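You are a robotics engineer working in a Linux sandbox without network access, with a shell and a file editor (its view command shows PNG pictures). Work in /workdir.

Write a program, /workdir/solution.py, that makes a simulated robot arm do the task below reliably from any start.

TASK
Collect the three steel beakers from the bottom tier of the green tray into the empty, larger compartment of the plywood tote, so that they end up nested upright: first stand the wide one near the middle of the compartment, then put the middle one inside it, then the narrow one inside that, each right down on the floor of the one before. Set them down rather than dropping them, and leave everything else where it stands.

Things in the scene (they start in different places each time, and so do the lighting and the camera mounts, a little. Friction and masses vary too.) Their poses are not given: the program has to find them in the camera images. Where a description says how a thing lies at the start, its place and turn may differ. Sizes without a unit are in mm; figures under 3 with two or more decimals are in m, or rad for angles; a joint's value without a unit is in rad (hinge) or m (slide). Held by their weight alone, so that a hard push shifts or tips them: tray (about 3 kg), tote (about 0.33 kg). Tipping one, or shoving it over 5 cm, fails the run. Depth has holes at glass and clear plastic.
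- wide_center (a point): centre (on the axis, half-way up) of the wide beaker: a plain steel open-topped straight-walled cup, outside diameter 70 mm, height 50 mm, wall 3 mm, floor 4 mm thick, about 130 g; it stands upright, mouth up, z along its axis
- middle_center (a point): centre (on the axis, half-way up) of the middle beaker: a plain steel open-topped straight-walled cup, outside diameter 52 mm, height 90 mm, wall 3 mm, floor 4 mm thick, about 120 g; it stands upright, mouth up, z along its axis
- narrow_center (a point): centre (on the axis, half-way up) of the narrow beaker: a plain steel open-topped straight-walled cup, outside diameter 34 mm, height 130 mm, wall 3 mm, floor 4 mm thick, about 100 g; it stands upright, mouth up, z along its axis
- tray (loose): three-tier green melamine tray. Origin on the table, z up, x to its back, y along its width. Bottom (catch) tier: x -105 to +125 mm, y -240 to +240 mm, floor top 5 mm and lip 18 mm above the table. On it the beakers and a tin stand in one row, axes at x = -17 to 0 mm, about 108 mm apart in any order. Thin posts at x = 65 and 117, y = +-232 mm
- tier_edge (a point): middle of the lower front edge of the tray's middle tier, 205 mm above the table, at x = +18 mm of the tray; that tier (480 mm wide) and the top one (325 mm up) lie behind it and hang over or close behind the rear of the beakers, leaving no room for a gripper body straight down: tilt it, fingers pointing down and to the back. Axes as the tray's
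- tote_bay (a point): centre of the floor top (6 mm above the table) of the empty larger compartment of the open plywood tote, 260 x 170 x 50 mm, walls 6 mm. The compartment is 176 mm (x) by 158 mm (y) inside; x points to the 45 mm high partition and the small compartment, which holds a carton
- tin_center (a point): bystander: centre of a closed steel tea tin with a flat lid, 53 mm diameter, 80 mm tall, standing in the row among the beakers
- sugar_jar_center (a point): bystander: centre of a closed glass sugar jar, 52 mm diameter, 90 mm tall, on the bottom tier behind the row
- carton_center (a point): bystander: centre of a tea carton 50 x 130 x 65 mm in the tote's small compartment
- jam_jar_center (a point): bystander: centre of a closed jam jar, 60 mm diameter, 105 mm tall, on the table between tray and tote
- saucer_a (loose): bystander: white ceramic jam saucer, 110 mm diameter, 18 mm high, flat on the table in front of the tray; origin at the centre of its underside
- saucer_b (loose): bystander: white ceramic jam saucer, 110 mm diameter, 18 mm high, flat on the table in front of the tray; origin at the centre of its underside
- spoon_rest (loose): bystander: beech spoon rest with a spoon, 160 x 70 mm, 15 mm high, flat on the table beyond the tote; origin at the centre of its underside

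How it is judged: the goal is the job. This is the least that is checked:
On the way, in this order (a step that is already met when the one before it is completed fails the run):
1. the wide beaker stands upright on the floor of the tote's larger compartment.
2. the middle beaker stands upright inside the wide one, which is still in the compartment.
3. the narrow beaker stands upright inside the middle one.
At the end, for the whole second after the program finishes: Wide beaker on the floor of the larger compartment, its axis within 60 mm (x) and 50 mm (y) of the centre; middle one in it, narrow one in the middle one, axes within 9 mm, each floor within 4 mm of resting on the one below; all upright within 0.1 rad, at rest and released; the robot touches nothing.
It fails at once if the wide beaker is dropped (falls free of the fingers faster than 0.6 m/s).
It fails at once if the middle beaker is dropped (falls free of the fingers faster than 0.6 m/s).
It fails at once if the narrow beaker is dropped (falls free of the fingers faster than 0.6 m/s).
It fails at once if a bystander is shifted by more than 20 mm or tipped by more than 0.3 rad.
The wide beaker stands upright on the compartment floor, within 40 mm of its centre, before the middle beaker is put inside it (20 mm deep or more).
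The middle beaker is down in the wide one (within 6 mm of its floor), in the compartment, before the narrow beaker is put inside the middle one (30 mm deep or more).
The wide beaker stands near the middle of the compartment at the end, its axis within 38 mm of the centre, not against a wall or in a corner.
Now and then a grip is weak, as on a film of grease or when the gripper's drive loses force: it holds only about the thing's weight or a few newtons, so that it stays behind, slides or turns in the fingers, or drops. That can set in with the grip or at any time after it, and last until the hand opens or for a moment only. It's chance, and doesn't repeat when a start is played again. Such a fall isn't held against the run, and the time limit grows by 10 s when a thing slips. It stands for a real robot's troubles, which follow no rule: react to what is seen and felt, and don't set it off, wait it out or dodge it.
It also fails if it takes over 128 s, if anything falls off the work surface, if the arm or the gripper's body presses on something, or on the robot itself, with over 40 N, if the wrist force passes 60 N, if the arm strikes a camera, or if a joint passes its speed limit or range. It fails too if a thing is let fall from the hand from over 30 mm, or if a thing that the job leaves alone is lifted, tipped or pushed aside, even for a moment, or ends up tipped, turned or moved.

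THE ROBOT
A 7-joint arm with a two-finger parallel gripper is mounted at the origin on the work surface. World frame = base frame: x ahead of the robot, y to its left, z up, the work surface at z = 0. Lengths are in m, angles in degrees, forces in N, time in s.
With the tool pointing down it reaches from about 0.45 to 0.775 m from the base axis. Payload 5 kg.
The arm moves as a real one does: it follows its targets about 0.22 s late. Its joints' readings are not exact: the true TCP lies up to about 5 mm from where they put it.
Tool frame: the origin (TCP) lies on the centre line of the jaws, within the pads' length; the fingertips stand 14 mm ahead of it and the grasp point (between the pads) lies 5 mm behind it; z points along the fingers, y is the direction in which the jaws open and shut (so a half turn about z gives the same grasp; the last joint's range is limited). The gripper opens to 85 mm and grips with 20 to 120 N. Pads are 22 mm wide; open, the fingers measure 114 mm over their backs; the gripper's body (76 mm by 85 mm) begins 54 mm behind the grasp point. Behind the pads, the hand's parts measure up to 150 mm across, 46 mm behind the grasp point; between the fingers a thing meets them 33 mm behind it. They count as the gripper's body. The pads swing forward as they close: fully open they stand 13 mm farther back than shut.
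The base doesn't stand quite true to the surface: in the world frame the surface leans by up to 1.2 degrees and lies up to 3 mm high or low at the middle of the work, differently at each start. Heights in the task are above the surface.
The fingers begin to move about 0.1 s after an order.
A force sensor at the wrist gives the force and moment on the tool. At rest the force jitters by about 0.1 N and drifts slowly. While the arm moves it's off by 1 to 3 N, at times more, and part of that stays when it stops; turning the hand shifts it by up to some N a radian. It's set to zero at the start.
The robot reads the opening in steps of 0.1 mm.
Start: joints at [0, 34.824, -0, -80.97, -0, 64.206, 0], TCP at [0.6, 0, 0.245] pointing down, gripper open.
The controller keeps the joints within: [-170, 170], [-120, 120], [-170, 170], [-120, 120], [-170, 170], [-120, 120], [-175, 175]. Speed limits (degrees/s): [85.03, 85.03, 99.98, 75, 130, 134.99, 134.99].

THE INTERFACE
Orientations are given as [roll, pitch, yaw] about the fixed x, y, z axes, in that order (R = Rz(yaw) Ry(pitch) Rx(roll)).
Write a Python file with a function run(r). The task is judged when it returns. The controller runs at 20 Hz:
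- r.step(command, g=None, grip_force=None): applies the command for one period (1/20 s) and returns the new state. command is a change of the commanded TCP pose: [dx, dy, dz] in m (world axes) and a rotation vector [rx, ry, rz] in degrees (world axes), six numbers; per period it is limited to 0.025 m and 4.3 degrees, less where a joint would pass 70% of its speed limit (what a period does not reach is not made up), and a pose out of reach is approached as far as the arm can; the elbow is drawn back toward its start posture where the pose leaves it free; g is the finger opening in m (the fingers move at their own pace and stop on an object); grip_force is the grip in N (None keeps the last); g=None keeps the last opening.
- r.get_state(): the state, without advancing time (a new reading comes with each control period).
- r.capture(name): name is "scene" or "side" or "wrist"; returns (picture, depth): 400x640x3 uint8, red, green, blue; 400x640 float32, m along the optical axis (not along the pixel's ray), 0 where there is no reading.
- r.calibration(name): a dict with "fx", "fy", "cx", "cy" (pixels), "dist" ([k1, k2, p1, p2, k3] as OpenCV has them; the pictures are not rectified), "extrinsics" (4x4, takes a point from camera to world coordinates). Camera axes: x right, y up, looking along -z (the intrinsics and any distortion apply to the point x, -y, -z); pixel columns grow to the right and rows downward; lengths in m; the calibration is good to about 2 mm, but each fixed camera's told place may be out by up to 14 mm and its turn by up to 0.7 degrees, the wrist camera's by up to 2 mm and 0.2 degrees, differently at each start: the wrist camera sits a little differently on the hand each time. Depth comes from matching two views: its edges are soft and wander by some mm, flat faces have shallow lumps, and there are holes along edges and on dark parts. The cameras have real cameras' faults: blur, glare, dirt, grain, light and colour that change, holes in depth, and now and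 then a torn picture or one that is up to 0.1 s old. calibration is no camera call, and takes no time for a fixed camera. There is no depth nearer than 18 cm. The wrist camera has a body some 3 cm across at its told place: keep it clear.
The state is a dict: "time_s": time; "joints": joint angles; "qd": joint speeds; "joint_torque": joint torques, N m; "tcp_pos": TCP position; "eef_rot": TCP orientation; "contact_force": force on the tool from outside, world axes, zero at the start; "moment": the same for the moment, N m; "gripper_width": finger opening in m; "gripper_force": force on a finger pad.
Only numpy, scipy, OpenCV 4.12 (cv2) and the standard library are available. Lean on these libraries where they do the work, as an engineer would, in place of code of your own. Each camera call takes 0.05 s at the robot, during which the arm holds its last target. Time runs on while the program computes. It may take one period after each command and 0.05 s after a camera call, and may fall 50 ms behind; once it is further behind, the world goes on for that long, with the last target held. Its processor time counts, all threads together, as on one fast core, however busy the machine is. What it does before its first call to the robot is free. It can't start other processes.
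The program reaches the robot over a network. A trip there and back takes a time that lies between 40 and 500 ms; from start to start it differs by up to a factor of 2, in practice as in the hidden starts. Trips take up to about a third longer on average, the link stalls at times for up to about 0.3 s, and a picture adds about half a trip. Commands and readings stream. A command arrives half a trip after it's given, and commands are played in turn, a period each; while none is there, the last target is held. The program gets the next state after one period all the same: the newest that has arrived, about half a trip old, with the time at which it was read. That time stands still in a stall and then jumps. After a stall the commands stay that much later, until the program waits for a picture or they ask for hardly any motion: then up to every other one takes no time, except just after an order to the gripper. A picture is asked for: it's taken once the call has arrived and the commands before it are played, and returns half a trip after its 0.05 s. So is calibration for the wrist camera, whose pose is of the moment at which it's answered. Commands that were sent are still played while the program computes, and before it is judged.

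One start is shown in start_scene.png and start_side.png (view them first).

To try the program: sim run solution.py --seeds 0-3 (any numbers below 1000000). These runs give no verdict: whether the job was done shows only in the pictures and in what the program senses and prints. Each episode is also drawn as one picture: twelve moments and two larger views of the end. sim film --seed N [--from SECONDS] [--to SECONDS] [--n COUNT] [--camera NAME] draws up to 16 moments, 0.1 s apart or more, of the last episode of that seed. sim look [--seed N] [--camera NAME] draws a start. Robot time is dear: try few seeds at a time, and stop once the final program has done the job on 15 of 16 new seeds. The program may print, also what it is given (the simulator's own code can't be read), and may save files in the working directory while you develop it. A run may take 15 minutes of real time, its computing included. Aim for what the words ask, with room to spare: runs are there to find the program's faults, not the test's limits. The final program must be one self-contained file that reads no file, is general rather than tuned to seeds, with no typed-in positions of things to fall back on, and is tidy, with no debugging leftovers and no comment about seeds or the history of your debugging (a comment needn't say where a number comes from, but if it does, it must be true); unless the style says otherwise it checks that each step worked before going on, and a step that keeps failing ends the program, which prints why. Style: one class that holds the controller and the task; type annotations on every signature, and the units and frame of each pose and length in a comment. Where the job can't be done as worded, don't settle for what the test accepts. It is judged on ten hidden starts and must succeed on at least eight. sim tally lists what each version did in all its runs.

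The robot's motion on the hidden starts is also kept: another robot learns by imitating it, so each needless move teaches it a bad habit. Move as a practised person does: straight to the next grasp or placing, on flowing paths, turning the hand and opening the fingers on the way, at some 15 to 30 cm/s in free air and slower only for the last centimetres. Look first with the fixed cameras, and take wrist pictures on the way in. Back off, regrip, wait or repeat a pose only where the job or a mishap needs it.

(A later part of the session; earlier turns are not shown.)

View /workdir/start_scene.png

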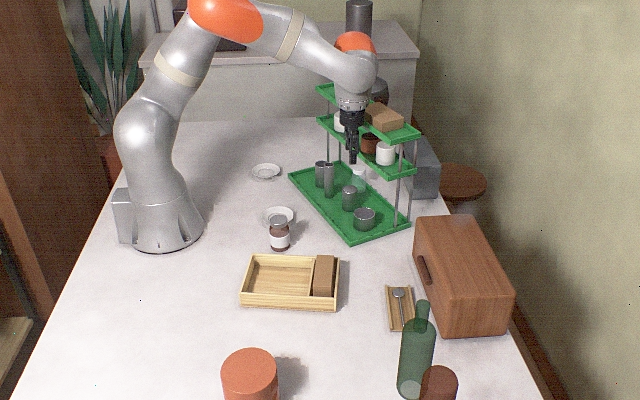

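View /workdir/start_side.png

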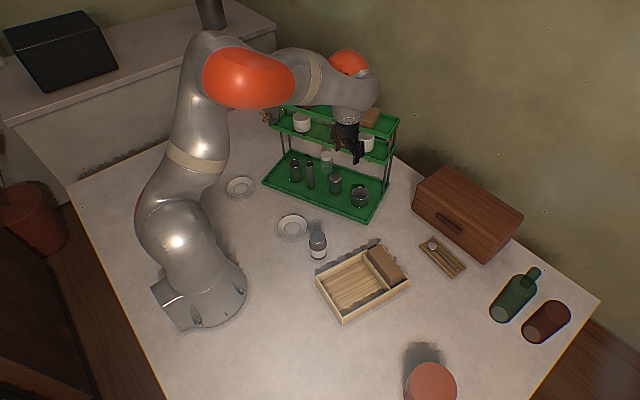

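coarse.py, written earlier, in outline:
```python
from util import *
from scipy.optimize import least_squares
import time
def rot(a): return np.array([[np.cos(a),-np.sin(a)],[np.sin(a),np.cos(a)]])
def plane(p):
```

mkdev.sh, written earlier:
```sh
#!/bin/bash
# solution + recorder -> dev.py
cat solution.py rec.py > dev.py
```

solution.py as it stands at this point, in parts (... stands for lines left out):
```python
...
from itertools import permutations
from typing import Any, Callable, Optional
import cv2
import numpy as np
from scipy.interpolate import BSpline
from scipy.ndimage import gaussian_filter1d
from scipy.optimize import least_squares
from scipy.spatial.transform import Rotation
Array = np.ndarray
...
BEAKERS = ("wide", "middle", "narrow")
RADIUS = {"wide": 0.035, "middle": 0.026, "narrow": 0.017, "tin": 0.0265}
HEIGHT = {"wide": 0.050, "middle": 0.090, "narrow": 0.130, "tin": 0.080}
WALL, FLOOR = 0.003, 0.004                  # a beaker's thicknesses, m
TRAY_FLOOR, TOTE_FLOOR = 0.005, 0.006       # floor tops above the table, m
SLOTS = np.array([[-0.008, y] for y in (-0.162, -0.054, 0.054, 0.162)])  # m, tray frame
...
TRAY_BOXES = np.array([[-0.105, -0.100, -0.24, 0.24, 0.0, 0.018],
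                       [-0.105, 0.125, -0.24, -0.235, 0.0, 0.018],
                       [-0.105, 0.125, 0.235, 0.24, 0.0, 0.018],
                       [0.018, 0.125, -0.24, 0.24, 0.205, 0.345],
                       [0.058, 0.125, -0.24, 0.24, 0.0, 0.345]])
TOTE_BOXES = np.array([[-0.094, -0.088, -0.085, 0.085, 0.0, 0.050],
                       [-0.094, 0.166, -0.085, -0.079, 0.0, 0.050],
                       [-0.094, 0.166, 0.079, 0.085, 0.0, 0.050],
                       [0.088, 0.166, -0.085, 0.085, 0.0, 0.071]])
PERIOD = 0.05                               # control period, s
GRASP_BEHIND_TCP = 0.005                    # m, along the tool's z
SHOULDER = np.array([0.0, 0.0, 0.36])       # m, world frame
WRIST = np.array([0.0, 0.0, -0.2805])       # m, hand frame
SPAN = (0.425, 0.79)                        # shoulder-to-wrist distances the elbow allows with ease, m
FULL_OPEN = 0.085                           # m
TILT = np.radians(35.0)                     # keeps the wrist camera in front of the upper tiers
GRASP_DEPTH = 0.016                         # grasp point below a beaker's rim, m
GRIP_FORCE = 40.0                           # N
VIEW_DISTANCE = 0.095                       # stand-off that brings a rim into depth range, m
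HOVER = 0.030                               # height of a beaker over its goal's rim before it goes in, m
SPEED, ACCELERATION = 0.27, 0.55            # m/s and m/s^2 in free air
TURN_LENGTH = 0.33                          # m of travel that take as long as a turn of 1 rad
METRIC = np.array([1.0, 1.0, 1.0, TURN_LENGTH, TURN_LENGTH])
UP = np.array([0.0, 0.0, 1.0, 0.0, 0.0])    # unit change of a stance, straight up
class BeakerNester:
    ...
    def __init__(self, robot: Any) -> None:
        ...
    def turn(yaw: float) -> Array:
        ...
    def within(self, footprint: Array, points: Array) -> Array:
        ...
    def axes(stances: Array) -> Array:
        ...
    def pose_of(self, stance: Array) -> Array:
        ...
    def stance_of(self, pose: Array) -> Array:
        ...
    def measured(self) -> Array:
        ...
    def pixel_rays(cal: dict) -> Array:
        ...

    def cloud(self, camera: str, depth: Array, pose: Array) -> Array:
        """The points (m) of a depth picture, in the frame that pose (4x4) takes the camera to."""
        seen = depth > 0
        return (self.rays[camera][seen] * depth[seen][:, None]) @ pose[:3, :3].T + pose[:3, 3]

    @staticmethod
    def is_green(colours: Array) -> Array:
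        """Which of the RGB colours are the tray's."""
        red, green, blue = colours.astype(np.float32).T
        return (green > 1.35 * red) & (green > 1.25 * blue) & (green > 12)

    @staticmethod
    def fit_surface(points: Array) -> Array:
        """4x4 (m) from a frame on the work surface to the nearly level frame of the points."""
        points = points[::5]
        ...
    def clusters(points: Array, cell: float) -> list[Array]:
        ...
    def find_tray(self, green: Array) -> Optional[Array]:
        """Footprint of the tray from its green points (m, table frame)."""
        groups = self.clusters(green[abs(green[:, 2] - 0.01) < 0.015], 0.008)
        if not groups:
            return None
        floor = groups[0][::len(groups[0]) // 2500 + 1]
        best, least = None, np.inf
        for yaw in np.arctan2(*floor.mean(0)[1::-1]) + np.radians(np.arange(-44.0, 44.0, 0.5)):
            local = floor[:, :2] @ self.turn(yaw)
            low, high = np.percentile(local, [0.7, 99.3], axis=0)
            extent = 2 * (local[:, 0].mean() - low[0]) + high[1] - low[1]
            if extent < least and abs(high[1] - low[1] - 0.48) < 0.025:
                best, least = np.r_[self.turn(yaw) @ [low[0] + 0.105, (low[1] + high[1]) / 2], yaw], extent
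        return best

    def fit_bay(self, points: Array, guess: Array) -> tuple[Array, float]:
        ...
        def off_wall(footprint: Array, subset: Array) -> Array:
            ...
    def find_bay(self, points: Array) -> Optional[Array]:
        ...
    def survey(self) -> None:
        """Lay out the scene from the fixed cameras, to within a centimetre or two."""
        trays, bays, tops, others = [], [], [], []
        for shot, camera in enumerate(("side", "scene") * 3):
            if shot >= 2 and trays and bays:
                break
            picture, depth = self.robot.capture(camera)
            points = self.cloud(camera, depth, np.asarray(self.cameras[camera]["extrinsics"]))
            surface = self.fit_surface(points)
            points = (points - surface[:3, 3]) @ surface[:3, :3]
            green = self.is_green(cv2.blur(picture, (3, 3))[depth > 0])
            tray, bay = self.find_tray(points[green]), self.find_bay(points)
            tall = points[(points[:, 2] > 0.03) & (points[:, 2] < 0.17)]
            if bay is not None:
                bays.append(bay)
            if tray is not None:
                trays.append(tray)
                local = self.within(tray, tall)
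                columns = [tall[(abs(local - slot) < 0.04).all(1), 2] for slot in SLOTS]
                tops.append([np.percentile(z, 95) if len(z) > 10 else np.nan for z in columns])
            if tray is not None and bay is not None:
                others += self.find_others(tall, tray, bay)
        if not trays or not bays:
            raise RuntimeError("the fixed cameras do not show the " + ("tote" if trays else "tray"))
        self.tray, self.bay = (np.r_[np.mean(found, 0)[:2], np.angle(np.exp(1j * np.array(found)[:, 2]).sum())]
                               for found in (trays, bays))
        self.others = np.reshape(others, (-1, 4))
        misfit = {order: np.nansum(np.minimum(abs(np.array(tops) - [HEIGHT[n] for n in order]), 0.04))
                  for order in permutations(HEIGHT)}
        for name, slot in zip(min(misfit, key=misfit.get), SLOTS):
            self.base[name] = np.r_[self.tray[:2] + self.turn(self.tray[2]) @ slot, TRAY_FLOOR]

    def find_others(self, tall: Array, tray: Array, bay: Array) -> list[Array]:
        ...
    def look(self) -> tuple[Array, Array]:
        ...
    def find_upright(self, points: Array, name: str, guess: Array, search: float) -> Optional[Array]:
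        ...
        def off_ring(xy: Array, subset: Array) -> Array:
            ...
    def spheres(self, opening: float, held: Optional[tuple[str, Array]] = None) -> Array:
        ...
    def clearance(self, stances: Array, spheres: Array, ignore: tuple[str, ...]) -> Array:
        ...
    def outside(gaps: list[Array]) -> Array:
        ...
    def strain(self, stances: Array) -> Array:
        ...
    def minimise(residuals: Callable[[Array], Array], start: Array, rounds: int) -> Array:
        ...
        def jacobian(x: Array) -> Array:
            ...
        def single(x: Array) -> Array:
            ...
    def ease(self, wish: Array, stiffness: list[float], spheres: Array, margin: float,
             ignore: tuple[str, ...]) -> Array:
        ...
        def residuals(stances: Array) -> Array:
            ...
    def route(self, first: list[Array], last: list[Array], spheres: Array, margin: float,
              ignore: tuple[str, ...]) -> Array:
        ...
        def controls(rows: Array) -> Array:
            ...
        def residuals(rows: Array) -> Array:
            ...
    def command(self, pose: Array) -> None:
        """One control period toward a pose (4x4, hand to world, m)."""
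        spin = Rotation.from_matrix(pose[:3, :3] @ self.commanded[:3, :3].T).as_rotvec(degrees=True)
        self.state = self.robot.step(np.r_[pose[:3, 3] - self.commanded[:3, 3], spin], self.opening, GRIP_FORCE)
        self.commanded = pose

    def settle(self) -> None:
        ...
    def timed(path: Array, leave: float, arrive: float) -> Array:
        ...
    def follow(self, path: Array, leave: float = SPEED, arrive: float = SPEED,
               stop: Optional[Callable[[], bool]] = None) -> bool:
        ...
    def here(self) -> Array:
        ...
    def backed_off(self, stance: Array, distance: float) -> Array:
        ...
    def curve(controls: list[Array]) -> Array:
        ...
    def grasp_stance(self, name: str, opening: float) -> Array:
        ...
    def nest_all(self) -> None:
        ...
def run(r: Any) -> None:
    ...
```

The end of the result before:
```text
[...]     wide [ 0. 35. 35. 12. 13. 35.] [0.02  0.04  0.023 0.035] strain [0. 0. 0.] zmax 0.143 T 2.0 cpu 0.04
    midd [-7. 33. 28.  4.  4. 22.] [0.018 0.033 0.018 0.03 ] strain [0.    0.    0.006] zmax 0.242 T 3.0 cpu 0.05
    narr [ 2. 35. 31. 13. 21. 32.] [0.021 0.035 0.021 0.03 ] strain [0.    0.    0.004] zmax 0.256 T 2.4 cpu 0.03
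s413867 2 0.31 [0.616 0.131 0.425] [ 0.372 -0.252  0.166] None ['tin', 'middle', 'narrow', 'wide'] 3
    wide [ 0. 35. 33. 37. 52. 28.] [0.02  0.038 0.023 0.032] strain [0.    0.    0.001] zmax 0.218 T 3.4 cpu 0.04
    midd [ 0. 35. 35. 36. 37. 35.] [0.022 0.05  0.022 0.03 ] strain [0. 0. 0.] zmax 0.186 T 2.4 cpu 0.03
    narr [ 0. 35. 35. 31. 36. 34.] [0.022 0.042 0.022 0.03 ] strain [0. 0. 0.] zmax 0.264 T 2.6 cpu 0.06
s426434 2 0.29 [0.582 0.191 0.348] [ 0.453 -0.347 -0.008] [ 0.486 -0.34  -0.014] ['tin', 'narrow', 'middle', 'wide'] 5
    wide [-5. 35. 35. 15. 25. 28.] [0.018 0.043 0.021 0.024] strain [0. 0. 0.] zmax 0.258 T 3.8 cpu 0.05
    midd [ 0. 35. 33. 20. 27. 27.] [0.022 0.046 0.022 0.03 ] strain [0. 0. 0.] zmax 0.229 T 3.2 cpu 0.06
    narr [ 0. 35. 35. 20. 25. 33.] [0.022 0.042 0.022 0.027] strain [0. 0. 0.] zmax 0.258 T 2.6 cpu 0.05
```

```bash
cd /workdir; python3 - <<'E'
s=open('solution.py').read()
s=s.replace('''    def is_green(colours: Array) -> Array:
        """Which of the RGB colours are the tray's."""
        red, green, blue = colours.astype(np.float32).T
        return (green > 1.35 * red) & (green > 1.25 * blue) & (green > 12)''','''    def is_green(colours: Array, white: Array) -> Array:
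        """Which of the RGB colours are the tray's, in a light that makes the table look like white."""
        red, green, blue = (colours / np.maximum(white, 1)).T
        return (green > 1.4 * red) & (green > 1.25 * blue) & (green > 0.07)''')
s=s.replace('''            green = self.is_green(cv2.blur(picture, (3, 3))[depth > 0])''','''            colours = cv2.blur(picture, (3, 3))[depth > 0]
            green = self.is_green(colours, np.median(colours[abs(points[:, 2]) < 0.003], axis=0))''')
s=s.replace("abs(high[1] - low[1] - 0.48) < 0.025:","(abs(high - low - [0.22, 0.48]) < [0.045, 0.025]).all():")
s=s.replace('''        self.state = self.robot.step(np.r_[pose[:3, 3] - self.commanded[:3, 3], spin]''','''        shift = (pose - self.commanded)[:3] @ [0, 0, GRASP_BEHIND_TCP, 1]
        self.state = self.robot.step(np.r_[shift, spin]''')
open('solution.py','w').write(s)
E
export OMP_NUM_THREADS=1 OPENBLAS_NUM_THREADS=1; python3 off.py | grep '^s' | cut -c1-45; ./mkdev.sh; time sim run dev.py --seeds 0-1; ls pics
```

```text
s364269 2 0.4 [0.613 0.141 0.029] [ 0.428 -0.
s366761 2 0.35 [0.649 0.139 0.304] [ 0.471 -0
s372815 2 0.38 [0.653 0.144 0.282] [ 0.494 -0
s377213 2 0.38 [ 0.674  0.109 -0.218] [ 0.459
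s379725 2 0.36 [0.61  0.199 0.188] [ 0.412 -0
s381888 2 0.29 [0.633 0.17  0.263] [ 0.45  -0
s388473 2 0.3 [ 0.621  0.107 -0.109] [ 0.406 
s392040 2 0.5 [0.642 0.096 0.282] [ 0.338 -0.
s394663 2 0.32 [0.596 0.132 0.16 ] [ 0.441 -0
s397955 2 0.3 [0.616 0.068 0.401] [ 0.415 -0.
s398573 2 0.32 [0.612 0.179 0.053] [ 0.414 -0
s399936 2 0.31 [0.673 0.126 0.154] [ 0.449 -0
s404447 2 0.33 [0.618 0.114 0.484] [ 0.451 -0
s409062 2 0.29 [0.577 0.081 0.201] [ 0.412 -0
s413867 2 0.39 [0.616 0.131 0.43 ] [ 0.372 -0
s426434 2 0.28 [0.583 0.19  0.344] [ 0.453 -0
seed 0: stopped at 12.49 s: the force at the wrist passed 60 N (12.49 s, 0.34 s of it while the program computed)
  peaks (forces smoothed over 0.04 s; joint_speed as a share of its limit): {'wrist_N': 63.68, 'joint_speed': 0.7}
  printed:
    [0.6338 0.1689 0.2581] [ 0.4494 -0.3108 -0.0996] {'narrow': array([0.6674, 0.0102, 0.005 ]), 'middle': array([0.6398, 0.1146, 0.005 ]), 'wide': array([0.6123, 0.219 , 0.005 ]), 'tin': array([0.5847, 0.3234, 0.005 ])} [[ 0.2951 -0.6493  0.0664  0.1134]
     [ 0.3748 -0.1519  0.0385  0.1091]
     [ 0.7604 -0.2196  0.0383  0.1465]]
    wide [0.6123 0.219  0.005 ] [0.6046 0.2227 0.005 ] [0.003  0.0152 0.9999 0.0012]
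    {'middle': np.float64(0.08578099210961372), 'tin': np.float64(0.08548001139832344)}
    grasp [0.6046 0.2227 0.039  0.2633 0.6649] 0.014141024159128563
    bay [ 0.4641 -0.3093 -0.2139] 0.4
    key 381888
seed 1: stopped at 14.39 s: the force at the wrist passed 60 N (14.39 s, 0.41 s of it while the program computed)
  peaks (forces smoothed over 0.04 s; joint_speed as a share of its limit): {'wrist_N': 60.12, 'joint_speed': 0.53}
  printed:
    [0.6165 0.1143 0.4833] [ 0.4547 -0.3973  0.0649] {'wide': array([ 0.6847, -0.0329,  0.005 ]), 'middle': array([0.6345, 0.0628, 0.005 ]), 'narrow': array([0.5843, 0.1584, 0.005 ]), 'tin': array([0.5341, 0.254 , 0.005 ])} [[ 0.2998 -0.6615  0.066   0.113 ]
     [ 0.3489 -0.1922  0.0378  0.1088]
     [ 0.7646 -0.2203  0.0232  0.1406]
     [ 0.3051 -0.6676  0.0679  0.1127]
     [ 0.3554 -0.187   0.0419  0.1074]]
    wide [ 0.6847 -0.0329  0.005 ] [ 0.6764 -0.0514  0.005 ] [-0.0109 -0.0024  0.9999  0.005 ]
    {'middle': np.float64(0.0948004270170051), 'tin': np.float64(0.08398587158068525)}
    grasp [ 0.6764 -0.0514  0.039   1.0156  0.6131] 0.016310331585738018
    bay [ 0.462  -0.4015  0.0424] 0.475
    touch [-0.      0.      0.0007 -0.     -0.    ]
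    key 404447
seed 0 drawn, picture: /workdir/pics/film_18_0.png
seed 1 drawn, picture: /workdir/pics/film_18_1.png
2 run
film_18_0.png
film_18_1.png

real	0m23.919s
user	0m0.040s
sys	0m0.004s
```

View /workdir/pics/film_18_0.png

```bash
cd /workdir; cat > show.py <<'E'
from coarse import *
import sys
def load(k): return pickle.load(open(f'data/r{k}.pkl','rb'))
def trace(k,t0,t1,st=1):
    d=load(k); p=np.array(d['s0']['tcp_pos'])
    for i,(c,g,s) in enumerate(d['log']):
        p=p+c[:3]
        if t0<=s['time_s']<=t1 and i%st==0: print(i,'%.2f'%s['time_s'],(p*1e3).round(1),(s['tcp_pos']*1e3).round(1),s['joints'].round(),s['contact_force'].round(1),s['moment'].round(2),'%.1f %.1f %.1f'%(g*1e3,s['gripper_width']*1e3,s['gripper_force']))
def pics(ks):
    ims=[]
    for k in ks:
        for n,(im,dp),a,b,i in load(k)['pics']:
            if n=='wrist': ims.append(np.hstack([im[...,::-1],dv(dp,.15,.4)])); print(k,a['time_s'],b['time_s'],i)
    cv2.imwrite('a.png',np.vstack(ims))
E
python3 -c "
from show import *
pics([381888,404447]); trace(381888,0,11.5,4);trace(381888,11.5,15);print(); trace(404447,13.3,15)"
```

View /workdir/a.png

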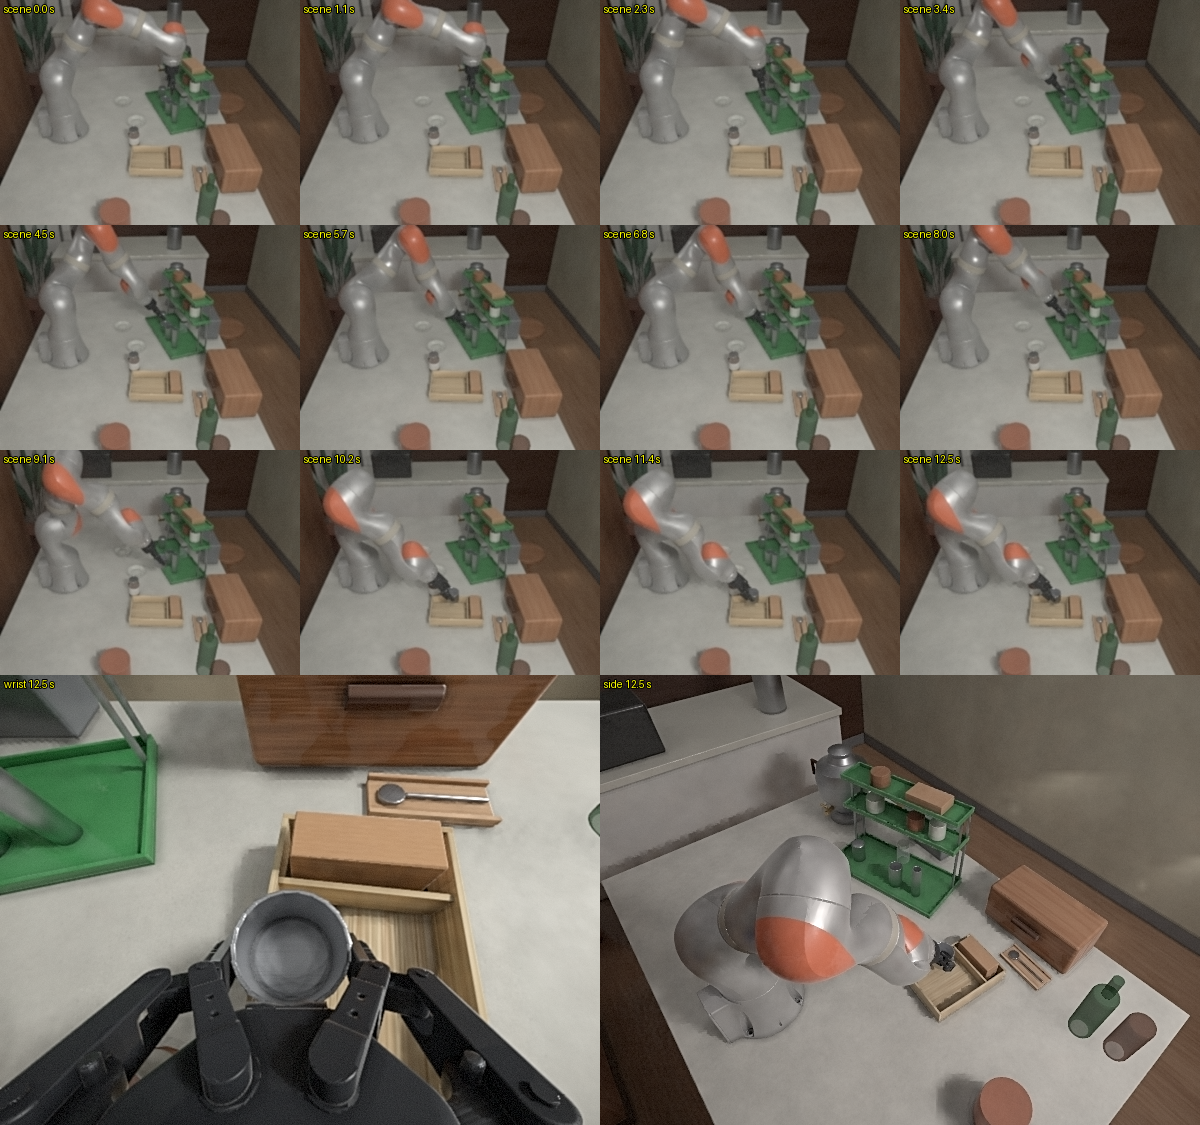

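```text
381888 3.65 4.0667 49
381888 11.3083 11.75 194
404447 4.3333 4.9667 50
404447 11.0167 11.675 171
0 1.25 [599.7  -0.1 245.3] [600.    0.  245.3] [  0.  35.   0. -81.  -0.  64.  -0.] [-0.  -0.  -0.1] [-0.  0.  0.] 85.0 85.4 0.0
4 1.44 [593.1  -1.6 245.2] [600.    0.  245.3] [  0.  35.   0. -81.  -0.  64.   0.] [-0.1 -0.  -0.1] [ 0. -0.  0.] 85.0 85.4 0.0
8 1.64 [575.2  -2.3 242.9] [599.5  -0.1 245.3] [ -0.  35.  -0. -81.   0.  64.  -0.] [0.7 0.  0.3] [ 0.01 -0.02 -0.  ] 85.0 84.9 0.0
12 1.84 [559.5  13.3 231.6] [595.1  -1.1 245.2] [ -0.  34.  -0. -83.   0.  62.  -0.] [ 0.9  0.2 -0.2] [ 0.   -0.02 -0.  ] 85.0 84.9 0.0
16 2.03 [557.8  47.3 212. ] [582.5  -2.  243.6] [ -0.  30.   0. -89.   0.  56.  -0.] [ 1.1 -0.1  0.4] [-0.03  0.06  0.  ] 85.0 84.9 0.0
20 2.23 [561.3  85.1 191.1] [567.2   6.6 236. ] [  0.  26.   0. -98.  -0.  46.  -0.] [-1.3 -1.1  0.8] [-0.07  0.23 -0.  ] 85.0 84.9 0.0
24 2.44 [566.7 123.9 169.9] [560.2  35.4 218.1] [   3.   24.    1. -105.   -1.   34.    1.] [-0.6  0.4 -0.5] [-0.03  0.34 -0.01] 85.0 84.9 0.0
28 2.64 [572.8 162.9 148.8] [561.5  70.7 198.1] [   7.   24.    1. -110.   -3.   24.    4.] [-0.3 -0.  -0. ] [-0.04  0.41  0.01] 85.0 84.9 0.0
32 2.85 [577.8 193.6 132.2] [566.2 110.4 176.3] [  13.   27.   -1. -113.   -5.   14.    8.] [-0.2 -0.7  0.6] [-0.07  0.5   0.01] 85.0 84.9 0.0
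36 3.04 [580.2 208.1 124.3] [571.6 147.8 156.1] [  20.   30.   -5. -114.   -5.    5.   10.] [-0.5  0.5  0.7] [-0.08  0.57  0.02] 85.0 84.9 0.0
40 3.23 [580.6 210.5 123. ] [576.3 180.5 138.8] [  25.   33.   -8. -115.   -5.   -2.   12.] [-0.   0.3 -0.8] [-0.11  0.64  0.03] 85.0 84.9 0.0
44 3.45 [580.6 210.5 123. ] [579.4 202.4 127.3] [  29.   36.  -10. -115.   -4.   -7.   12.] [-0.7  0.8  0.2] [-0.13  0.66  0.04] 85.0 84.9 0.0
48 3.65 [580.6 210.5 123. ] [580.4 209.  123.8] [  30.   37.  -10. -115.   -3.   -9.   12.] [-0.5  0.2 -0.5] [-0.17  0.68  0.02] 85.0 84.9 0.0
52 4.28 [581.9 211.9 116.5] [580.6 210.5 123. ] [  30.   37.  -10. -115.   -3.   -9.   12.] [-0.4  0.1  0.1] [-0.18  0.67  0.01] 85.0 84.9 0.0
56 4.47 [588.8 216.4  90.9] [580.6 210.6 122.9] [  30.   37.  -10. -115.   -3.   -9.   12.] [-0.6  0.3 -0.1] [-0.16  0.67  0.02] 85.0 84.9 0.0
60 4.65 [598.8 220.2  63.4] [581.5 211.4 119.1] [  30.   37.  -10. -115.   -3.   -9.   12.] [-0.5 -0.   0.5] [-0.19  0.66  0.01] 85.0 84.9 0.0
64 4.88 [604.9 222.1  47.9] [587.1 215.2  98.7] [  29.   41.   -9. -113.   -3.  -12.   12.] [-0.6 -0.3  0.3] [-0.18  0.67  0.02] 85.0 84.9 0.0
68 5.06 [607.4 222.9  41.7] [595.2 218.8  74.5] [  29.   44.   -9. -112.   -3.  -14.   13.] [-0.1 -0.3 -0.8] [-0.19  0.67  0.01] 85.0 84.9 0.0
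72 5.28 [607.5 222.9  41.5] [602.7 221.4  53.8] [  28.   48.   -8. -110.   -2.  -15.   13.] [-0.3 -0.3 -0.4] [-0.19  0.68  0.02] 85.0 84.9 0.0
76 5.47 [607.5 222.9  41.5] [606.3 222.5  44.3] [  28.   49.   -8. -109.   -2.  -16.   13.] [-0.4  0.1 -0.1] [-0.19  0.68  0.01] 85.0 84.9 0.0
80 5.64 [607.5 222.9  41.5] [607.2 222.8  42.1] [  28.   49.   -8. -109.   -2.  -16.   12.] [-0.5  0.1 -0.1] [-0.19  0.67  0.01] 0.0 84.9 0.0
84 5.87 [607.5 222.9  41.5] [607.4 222.9  41.5] [  28.   49.   -8. -108.   -2.  -16.   12.] [-0.4  0.1  0.2] [-0.19  0.67  0.01] 0.0 84.9 0.0
88 6.07 [607.5 222.9  41.5] [607.7 223.   41.7] [  28.   49.   -8. -108.   -2.  -16.   12.] [0.2 0.3 4.3] [-0.04  0.13  0.01] 0.0 68.0 46.7
92 6.27 [607.5 222.9  41.5] [607.7 223.   41.7] [  28.   49.   -8. -108.   -2.  -16.   12.] [-0.7 -0.1  4.5] [-0.08  0.24  0.01] 0.0 68.0 46.7
96 6.45 [607.5 222.9  41.5] [607.7 223.   41.7] [  28.   49.   -8. -108.   -1.  -16.   12.] [-0.9  0.   4.7] [-0.08  0.24  0.  ] 0.0 68.0 46.7
100 6.67 [606.2 222.4  44.7] [607.7 223.   41.7] [  28.   49.   -8. -108.   -1.  -16.   11.] [-0.8 -0.1  4.6] [-0.09  0.23  0.  ] 0.0 68.0 46.8
104 6.86 [600.2 218.9  61.6] [607.7 223.   41.7] [  28.   49.   -8. -108.   -1.  -16.   11.] [-0.5  0.1  4. ] [-0.09  0.23 -0.  ] 0.0 68.0 46.8
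108 7.06 [590.1 207.4  95.3] [606.5 222.5  43.3] [  28.   49.   -7. -109.   -1.  -16.   11.] [-0.5  0.2 -2.3] [-0.25  0.9   0.02] 0.0 68.0 46.4
112 7.27 [578.6 184.4 139.1] [602.1 220.   55.9] [  27.   47.   -7. -110.   -1.  -15.   11.] [-0.6  1.  -2.7] [-0.23  0.9   0.03] 0.0 68.0 46.4
116 7.47 [569.4 152.  178.4] [593.7 211.5  83.5] [  25.   43.   -6. -112.   -3.  -12.   10.] [-0.6  1.4 -2.5] [-0.23  0.88  0.04] 0.0 68.0 46.3
120 7.67 [562.9 108.4 207.1] [583.  193.3 122.7] [  18.   36.   -1. -115.   -8.   -8.    9.] [-1.2  0.8 -2.1] [-0.26  0.83  0.04] 0.0 68.0 46.3
124 7.84 [558.5  57.1 222. ] [575.1 172.2 153.6] [   9.   31.    7. -116.  -13.   -3.    8.] [-0.3  0.4 -0.6] [-0.29  0.8   0.03] 0.0 68.0 46.3
128 8.07 [553.9   3.5 225.7] [568.8 141.6 180. ] [  -4.   28.   18. -117.  -16.    2.    5.] [-0.5  1.2 -1.4] [-0.29  0.77  0.03] 0.0 68.0 46.3
132 8.24 [547.2 -49.6 221.9] [566.1 115.9 190.6] [ -14.   27.   26. -118.  -18.    4.    1.] [-0.4  0.6 -0.9] [-0.29  0.77  0.03] 0.0 68.0 46.3
136 8.47 [ 537.6 -101.1  212.8] [562.4  72.8 196.8] [ -28.   27.   35. -118.  -19.    7.   -4.] [-0.8  0.4 -1.4] [-0.29  0.74  0.03] 0.0 68.0 46.3
140 8.65 [ 524.9 -149.9  199.6] [557.8  29.4 195.8] [ -38.   29.   41. -119.  -19.    8.   -9.] [-0.3 -1.2 -2. ] [-0.29  0.74  0.02] 0.0 68.0 46.3
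144 8.88 [ 509.4 -195.4  183.6] [549.3 -28.1 188.4] [ -50.   31.   46. -120.  -20.    8.  -15.] [-0.7  0.1 -2.5] [-0.3   0.78  0.02] 0.0 68.0 46.3
148 9.07 [ 491.5 -237.4  165.5] [541.6 -76.8 178.2] [ -58.   34.   48. -120.  -21.    8.  -19.] [-0.8 -0.7 -1. ] [-0.28  0.78  0.01] 0.0 68.0 46.3
152 9.26 [ 472.5 -275.8  145. ] [ 531.9 -123.4  164.8] [ -64.   37.   48. -120.  -22.    7.  -22.] [-0.1 -0.1 -1.1] [-0.25  0.8   0.01] 0.0 68.0 46.3
156 9.45 [ 457.7 -302.8  124.9] [ 519.7 -167.4  148.8] [ -69.   40.   48. -120.  -24.    5.  -24.] [ 0.1  0.  -0.8] [-0.21  0.83  0.01] 0.0 68.0 46.3
160 9.68 [ 452.3 -312.1  110.4] [ 502.9 -214.8  127. ] [ -73.   43.   46. -120.  -25.    2.  -25.] [ 0.3 -1.1 -0.7] [-0.18  0.88 -0.01] 0.0 68.0 46.3
164 9.88 [ 452.1 -312.4  107.9] [ 489.  -246.1  107.3] [ -75.   46.   43. -120.  -26.   -1.  -26.] [-0.8 -0.6 -1.6] [-0.14  0.91 -0.03] 0.0 68.0 46.3
168 10.07 [ 452.1 -312.4  107.9] [ 480.7 -261.2   91.7] [ -76.   48.   41. -120.  -26.   -4.  -27.] [-0.3 -0.2 -2.4] [-0.11  0.94 -0.01] 0.0 68.0 46.3
172 10.25 [ 452.1 -312.4  107.9] [ 478.  -264.7   84.6] [ -76.   48.   40. -120.  -26.   -5.  -27.] [-0.6 -0.  -1.8] [-0.07  0.92  0.01] 0.0 68.0 46.3
176 10.47 [ 452.1 -312.4  107.9] [ 477.5 -265.4   82.8] [ -76.   49.   40. -120.  -26.   -5.  -27.] [ 0.   0.1 -1.5] [-0.05  0.9   0.01] 0.0 68.0 46.3
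180 10.68 [ 452.1 -312.4  107.9] [ 477.4 -265.5   82.6] [ -76.   49.   40. -120.  -26.   -5.  -27.] [-0.1  0.2 -1.5] [-0.05  0.9   0.01] 0.0 68.0 46.3
184 10.87 [ 452.1 -312.4  107.9] [ 477.4 -265.5   82.6] [ -76.   49.   40. -120.  -26.   -5.  -27.] [-0.   0.2 -1.4] [-0.05  0.9   0.01] 0.0 68.0 46.3
188 11.07 [ 452.1 -312.4  107.9] [ 477.4 -265.5   82.6] [ -76.   49.   40. -120.  -26.   -5.  -27.] [-0.2  0.3 -1.5] [-0.05  0.9   0.02] 0.0 68.0 46.3
192 11.27 [ 452.1 -312.4  107.9] [ 477.4 -265.5   82.6] [ -76.   49.   40. -120.  -26.   -5.  -27.] [-0.1  0.3 -1.5] [-0.06  0.89  0.02] 0.0 68.0 46.3
194 11.86 [ 452.5 -312.3  107.9] [ 477.4 -265.5   82.6] [ -76.   49.   40. -120.  -26.   -5.  -27.] [-0.   0.4 -1.3] [-0.05  0.9   0.02] 0.0 68.0 46.3
195 11.91 [ 453.4 -312.2  108.1] [ 477.4 -265.5   82.6] [ -76.   49.   40. -120.  -26.   -5.  -27.] [-0.2  0.2 -1.3] [-0.06  0.9   0.02] 0.0 68.0 46.3
196 11.96 [ 455.4 -311.9  108.2] [ 477.4 -265.5   82.6] [ -76.   49.   40. -120.  -26.   -5.  -27.] [-0.   0.2 -1.5] [-0.05  0.9   0.02] 0.0 68.0 46.3
197 12.01 [ 458.5 -311.4  107.5] [ 477.4 -265.5   82.6] [ -76.   49.   40. -120.  -26.   -5.  -27.] [-0.   0.1 -1.6] [-0.05  0.9   0.01] 0.0 68.0 46.3
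198 12.05 [ 461.5 -310.9  104.7] [ 477.4 -265.5   82.6] [ -76.   49.   40. -120.  -26.   -5.  -27.] [-0.2  0.2 -1.5] [-0.05  0.91  0.01] 0.0 68.0 46.3
199 12.09 [ 463.7 -310.6   99.9] [ 477.4 -265.5   82.6] [ -76.   49.   40. -120.  -26.   -5.  -27.] [ 0.1  0.3 -1.3] [-0.06  0.9   0.01] 0.0 68.0 46.3
200 12.16 [ 465.  -310.3   93.6] [ 477.4 -265.5   82.6] [ -76.   49.   40. -120.  -26.   -5.  -27.] [-0.1  0.3 -1.6] [-0.05  0.91  0.01] 0.0 68.0 46.3
201 12.21 [ 465.9 -310.1   86.5] [ 477.5 -265.4   82.6] [ -76.   49.   40. -120.  -26.   -5.  -27.] [-0.4  0.1 -1.4] [-0.06  0.91  0.02] 0.0 68.0 46.3
202 12.24 [ 466.3 -310.    79.4] [ 477.7 -265.3   82.6] [ -76.   49.   40. -120.  -26.   -5.  -27.] [-0.5  0.3 -1.5] [-0.05  0.92  0.02] 0.0 68.0 46.3
203 12.28 [ 466.6 -309.9   73.1] [ 478.2 -265.3   82.7] [ -76.   49.   40. -120.  -26.   -5.  -27.] [-0.8  0.2 -1.5] [-0.06  0.93  0.02] 0.0 68.0 46.3
204 12.34 [ 466.7 -309.8   67.6] [ 479.5 -265.1   82.5] [ -75.   49.   40. -120.  -26.   -5.  -27.] [-0.8  0.3 -1. ] [-0.05  0.92  0.01] 0.0 68.0 46.3

202 13.32 [ 464.  -398.8   37.3] [ 464.1 -398.8   42.3] [ -65.   64.   18.  -72.   17.   61. -123.] [ 0.4  0.9 -1. ] [-0.67  0.39  0.02] 0.0 69.3 45.4
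203 13.34 [ 464.  -398.8   37. ] [ 464.  -398.8   41.8] [ -65.   64.   18.  -72.   17.   61. -123.] [ 0.5  0.6 -1.1] [-0.66  0.39  0.01] 0.0 69.3 45.4
204 13.39 [ 464.  -398.8   36.7] [ 464.  -398.8   41.1] [ -65.   64.   18.  -72.   17.   61. -123.] [ 0.2  0.6 -1.1] [-0.66  0.4   0.01] 0.0 69.3 45.4
205 13.47 [ 464.  -398.8   36.4] [ 464.  -398.8   40.2] [ -65.   64.   18.  -72.   18.   61. -123.] [ 0.1  0.5 -0.7] [-0.66  0.38  0.01] 0.0 69.3 45.4
206 13.53 [ 464.  -398.8   36.1] [ 464.  -398.8   39.7] [ -65.   64.   18.  -72.   18.   61. -123.] [ 0.3  0.6 -0.7] [-0.65  0.39  0.01] 0.0 69.3 45.4
207 13.57 [ 464.  -398.8   35.8] [ 464.  -398.8   39.4] [ -65.   64.   18.  -72.   18.   61. -123.] [ 0.2  0.5 -0.8] [-0.65  0.38  0.01] 0.0 69.3 45.4
208 13.62 [ 464.  -398.8   35.5] [ 464.  -398.8   39.1] [ -65.   64.   18.  -72.   18.   61. -124.] [ 0.5  0.6 -0.9] [-0.66  0.39  0.01] 0.0 69.3 45.4
209 13.66 [ 464.  -398.8   35.2] [ 464.  -398.8   38.9] [ -65.   64.   18.  -72.   18.   61. -124.] [ 0.4  0.5 -0.8] [-0.66  0.38  0.01] 0.0 69.3 45.4
210 13.71 [ 464.  -398.8   34.9] [ 464.  -398.8   38.5] [ -65.   64.   18.  -72.   18.   61. -124.] [ 0.2  0.5 -1. ] [-0.66  0.39  0.01] 0.0 69.3 45.4
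211 13.78 [ 464.  -398.8   34.6] [ 464.  -398.8   38.1] [ -65.   64.   18.  -72.   18.   61. -124.] [ 0.2  0.6 -1.1] [-0.66  0.39  0.01] 0.0 69.3 45.4
212 13.82 [ 464.  -398.8   34.3] [ 464.  -398.8   37.8] [ -65.   64.   17.  -72.   18.   61. -124.] [ 0.4  0.7 -1.4] [-0.66  0.39  0.02] 0.0 69.3 45.4
213 13.88 [ 464.  -398.8   34. ] [ 464.  -398.8   37.6] [ -65.   64.   17.  -72.   18.   61. -124.] [ 0.5  0.6 -1. ] [-0.66  0.39  0.02] 0.0 69.3 45.4
214 13.91 [ 463.9 -398.8   33.7] [ 464.  -398.8   37.4] [ -65.   64.   17.  -72.   18.   61. -124.] [-0.2 -0.1  3. ] [-0.33  0.23  0.03] 0.0 69.3 45.8
215 13.97 [ 463.9 -398.8   33.7] [ 464.  -398.8   37.3] [ -65.   64.   17.  -72.   18.   61. -124.] [-2.5  0.2 11. ] [0.49 0.2  0.28] 85.0 69.3 46.2
216 14.03 [ 463.9 -398.8   33.7] [ 464.  -398.8   37.3] [ -65.   64.   17.  -72.   18.   61. -124.] [-4.   0.1 16.8] [1.09 0.12 0.41] 85.0 69.3 46.6
217 14.05 [ 463.9 -398.8   33.7] [ 464.1 -398.8   37.2] [ -65.   64.   17.  -72.   18.   61. -124.] [-4.8  0.3 19.9] [1.38 0.07 0.48] 85.0 69.3 46.9
218 14.10 [ 463.9 -398.8   33.7] [ 464.1 -398.8   37.2] [ -65.   64.   17.  -72.   18.   61. -124.] [-6.7  0.4 26.1] [ 1.99 -0.03  0.64] 85.0 69.3 47.3
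219 14.18 [ 463.9 -398.8   33.7] [ 464.1 -398.8   37.1] [ -65.   64.   17.  -72.   18.   61. -124.] [-8.7  0.3 35.4] [ 2.92 -0.16  0.86] 85.0 69.3 48.0
```

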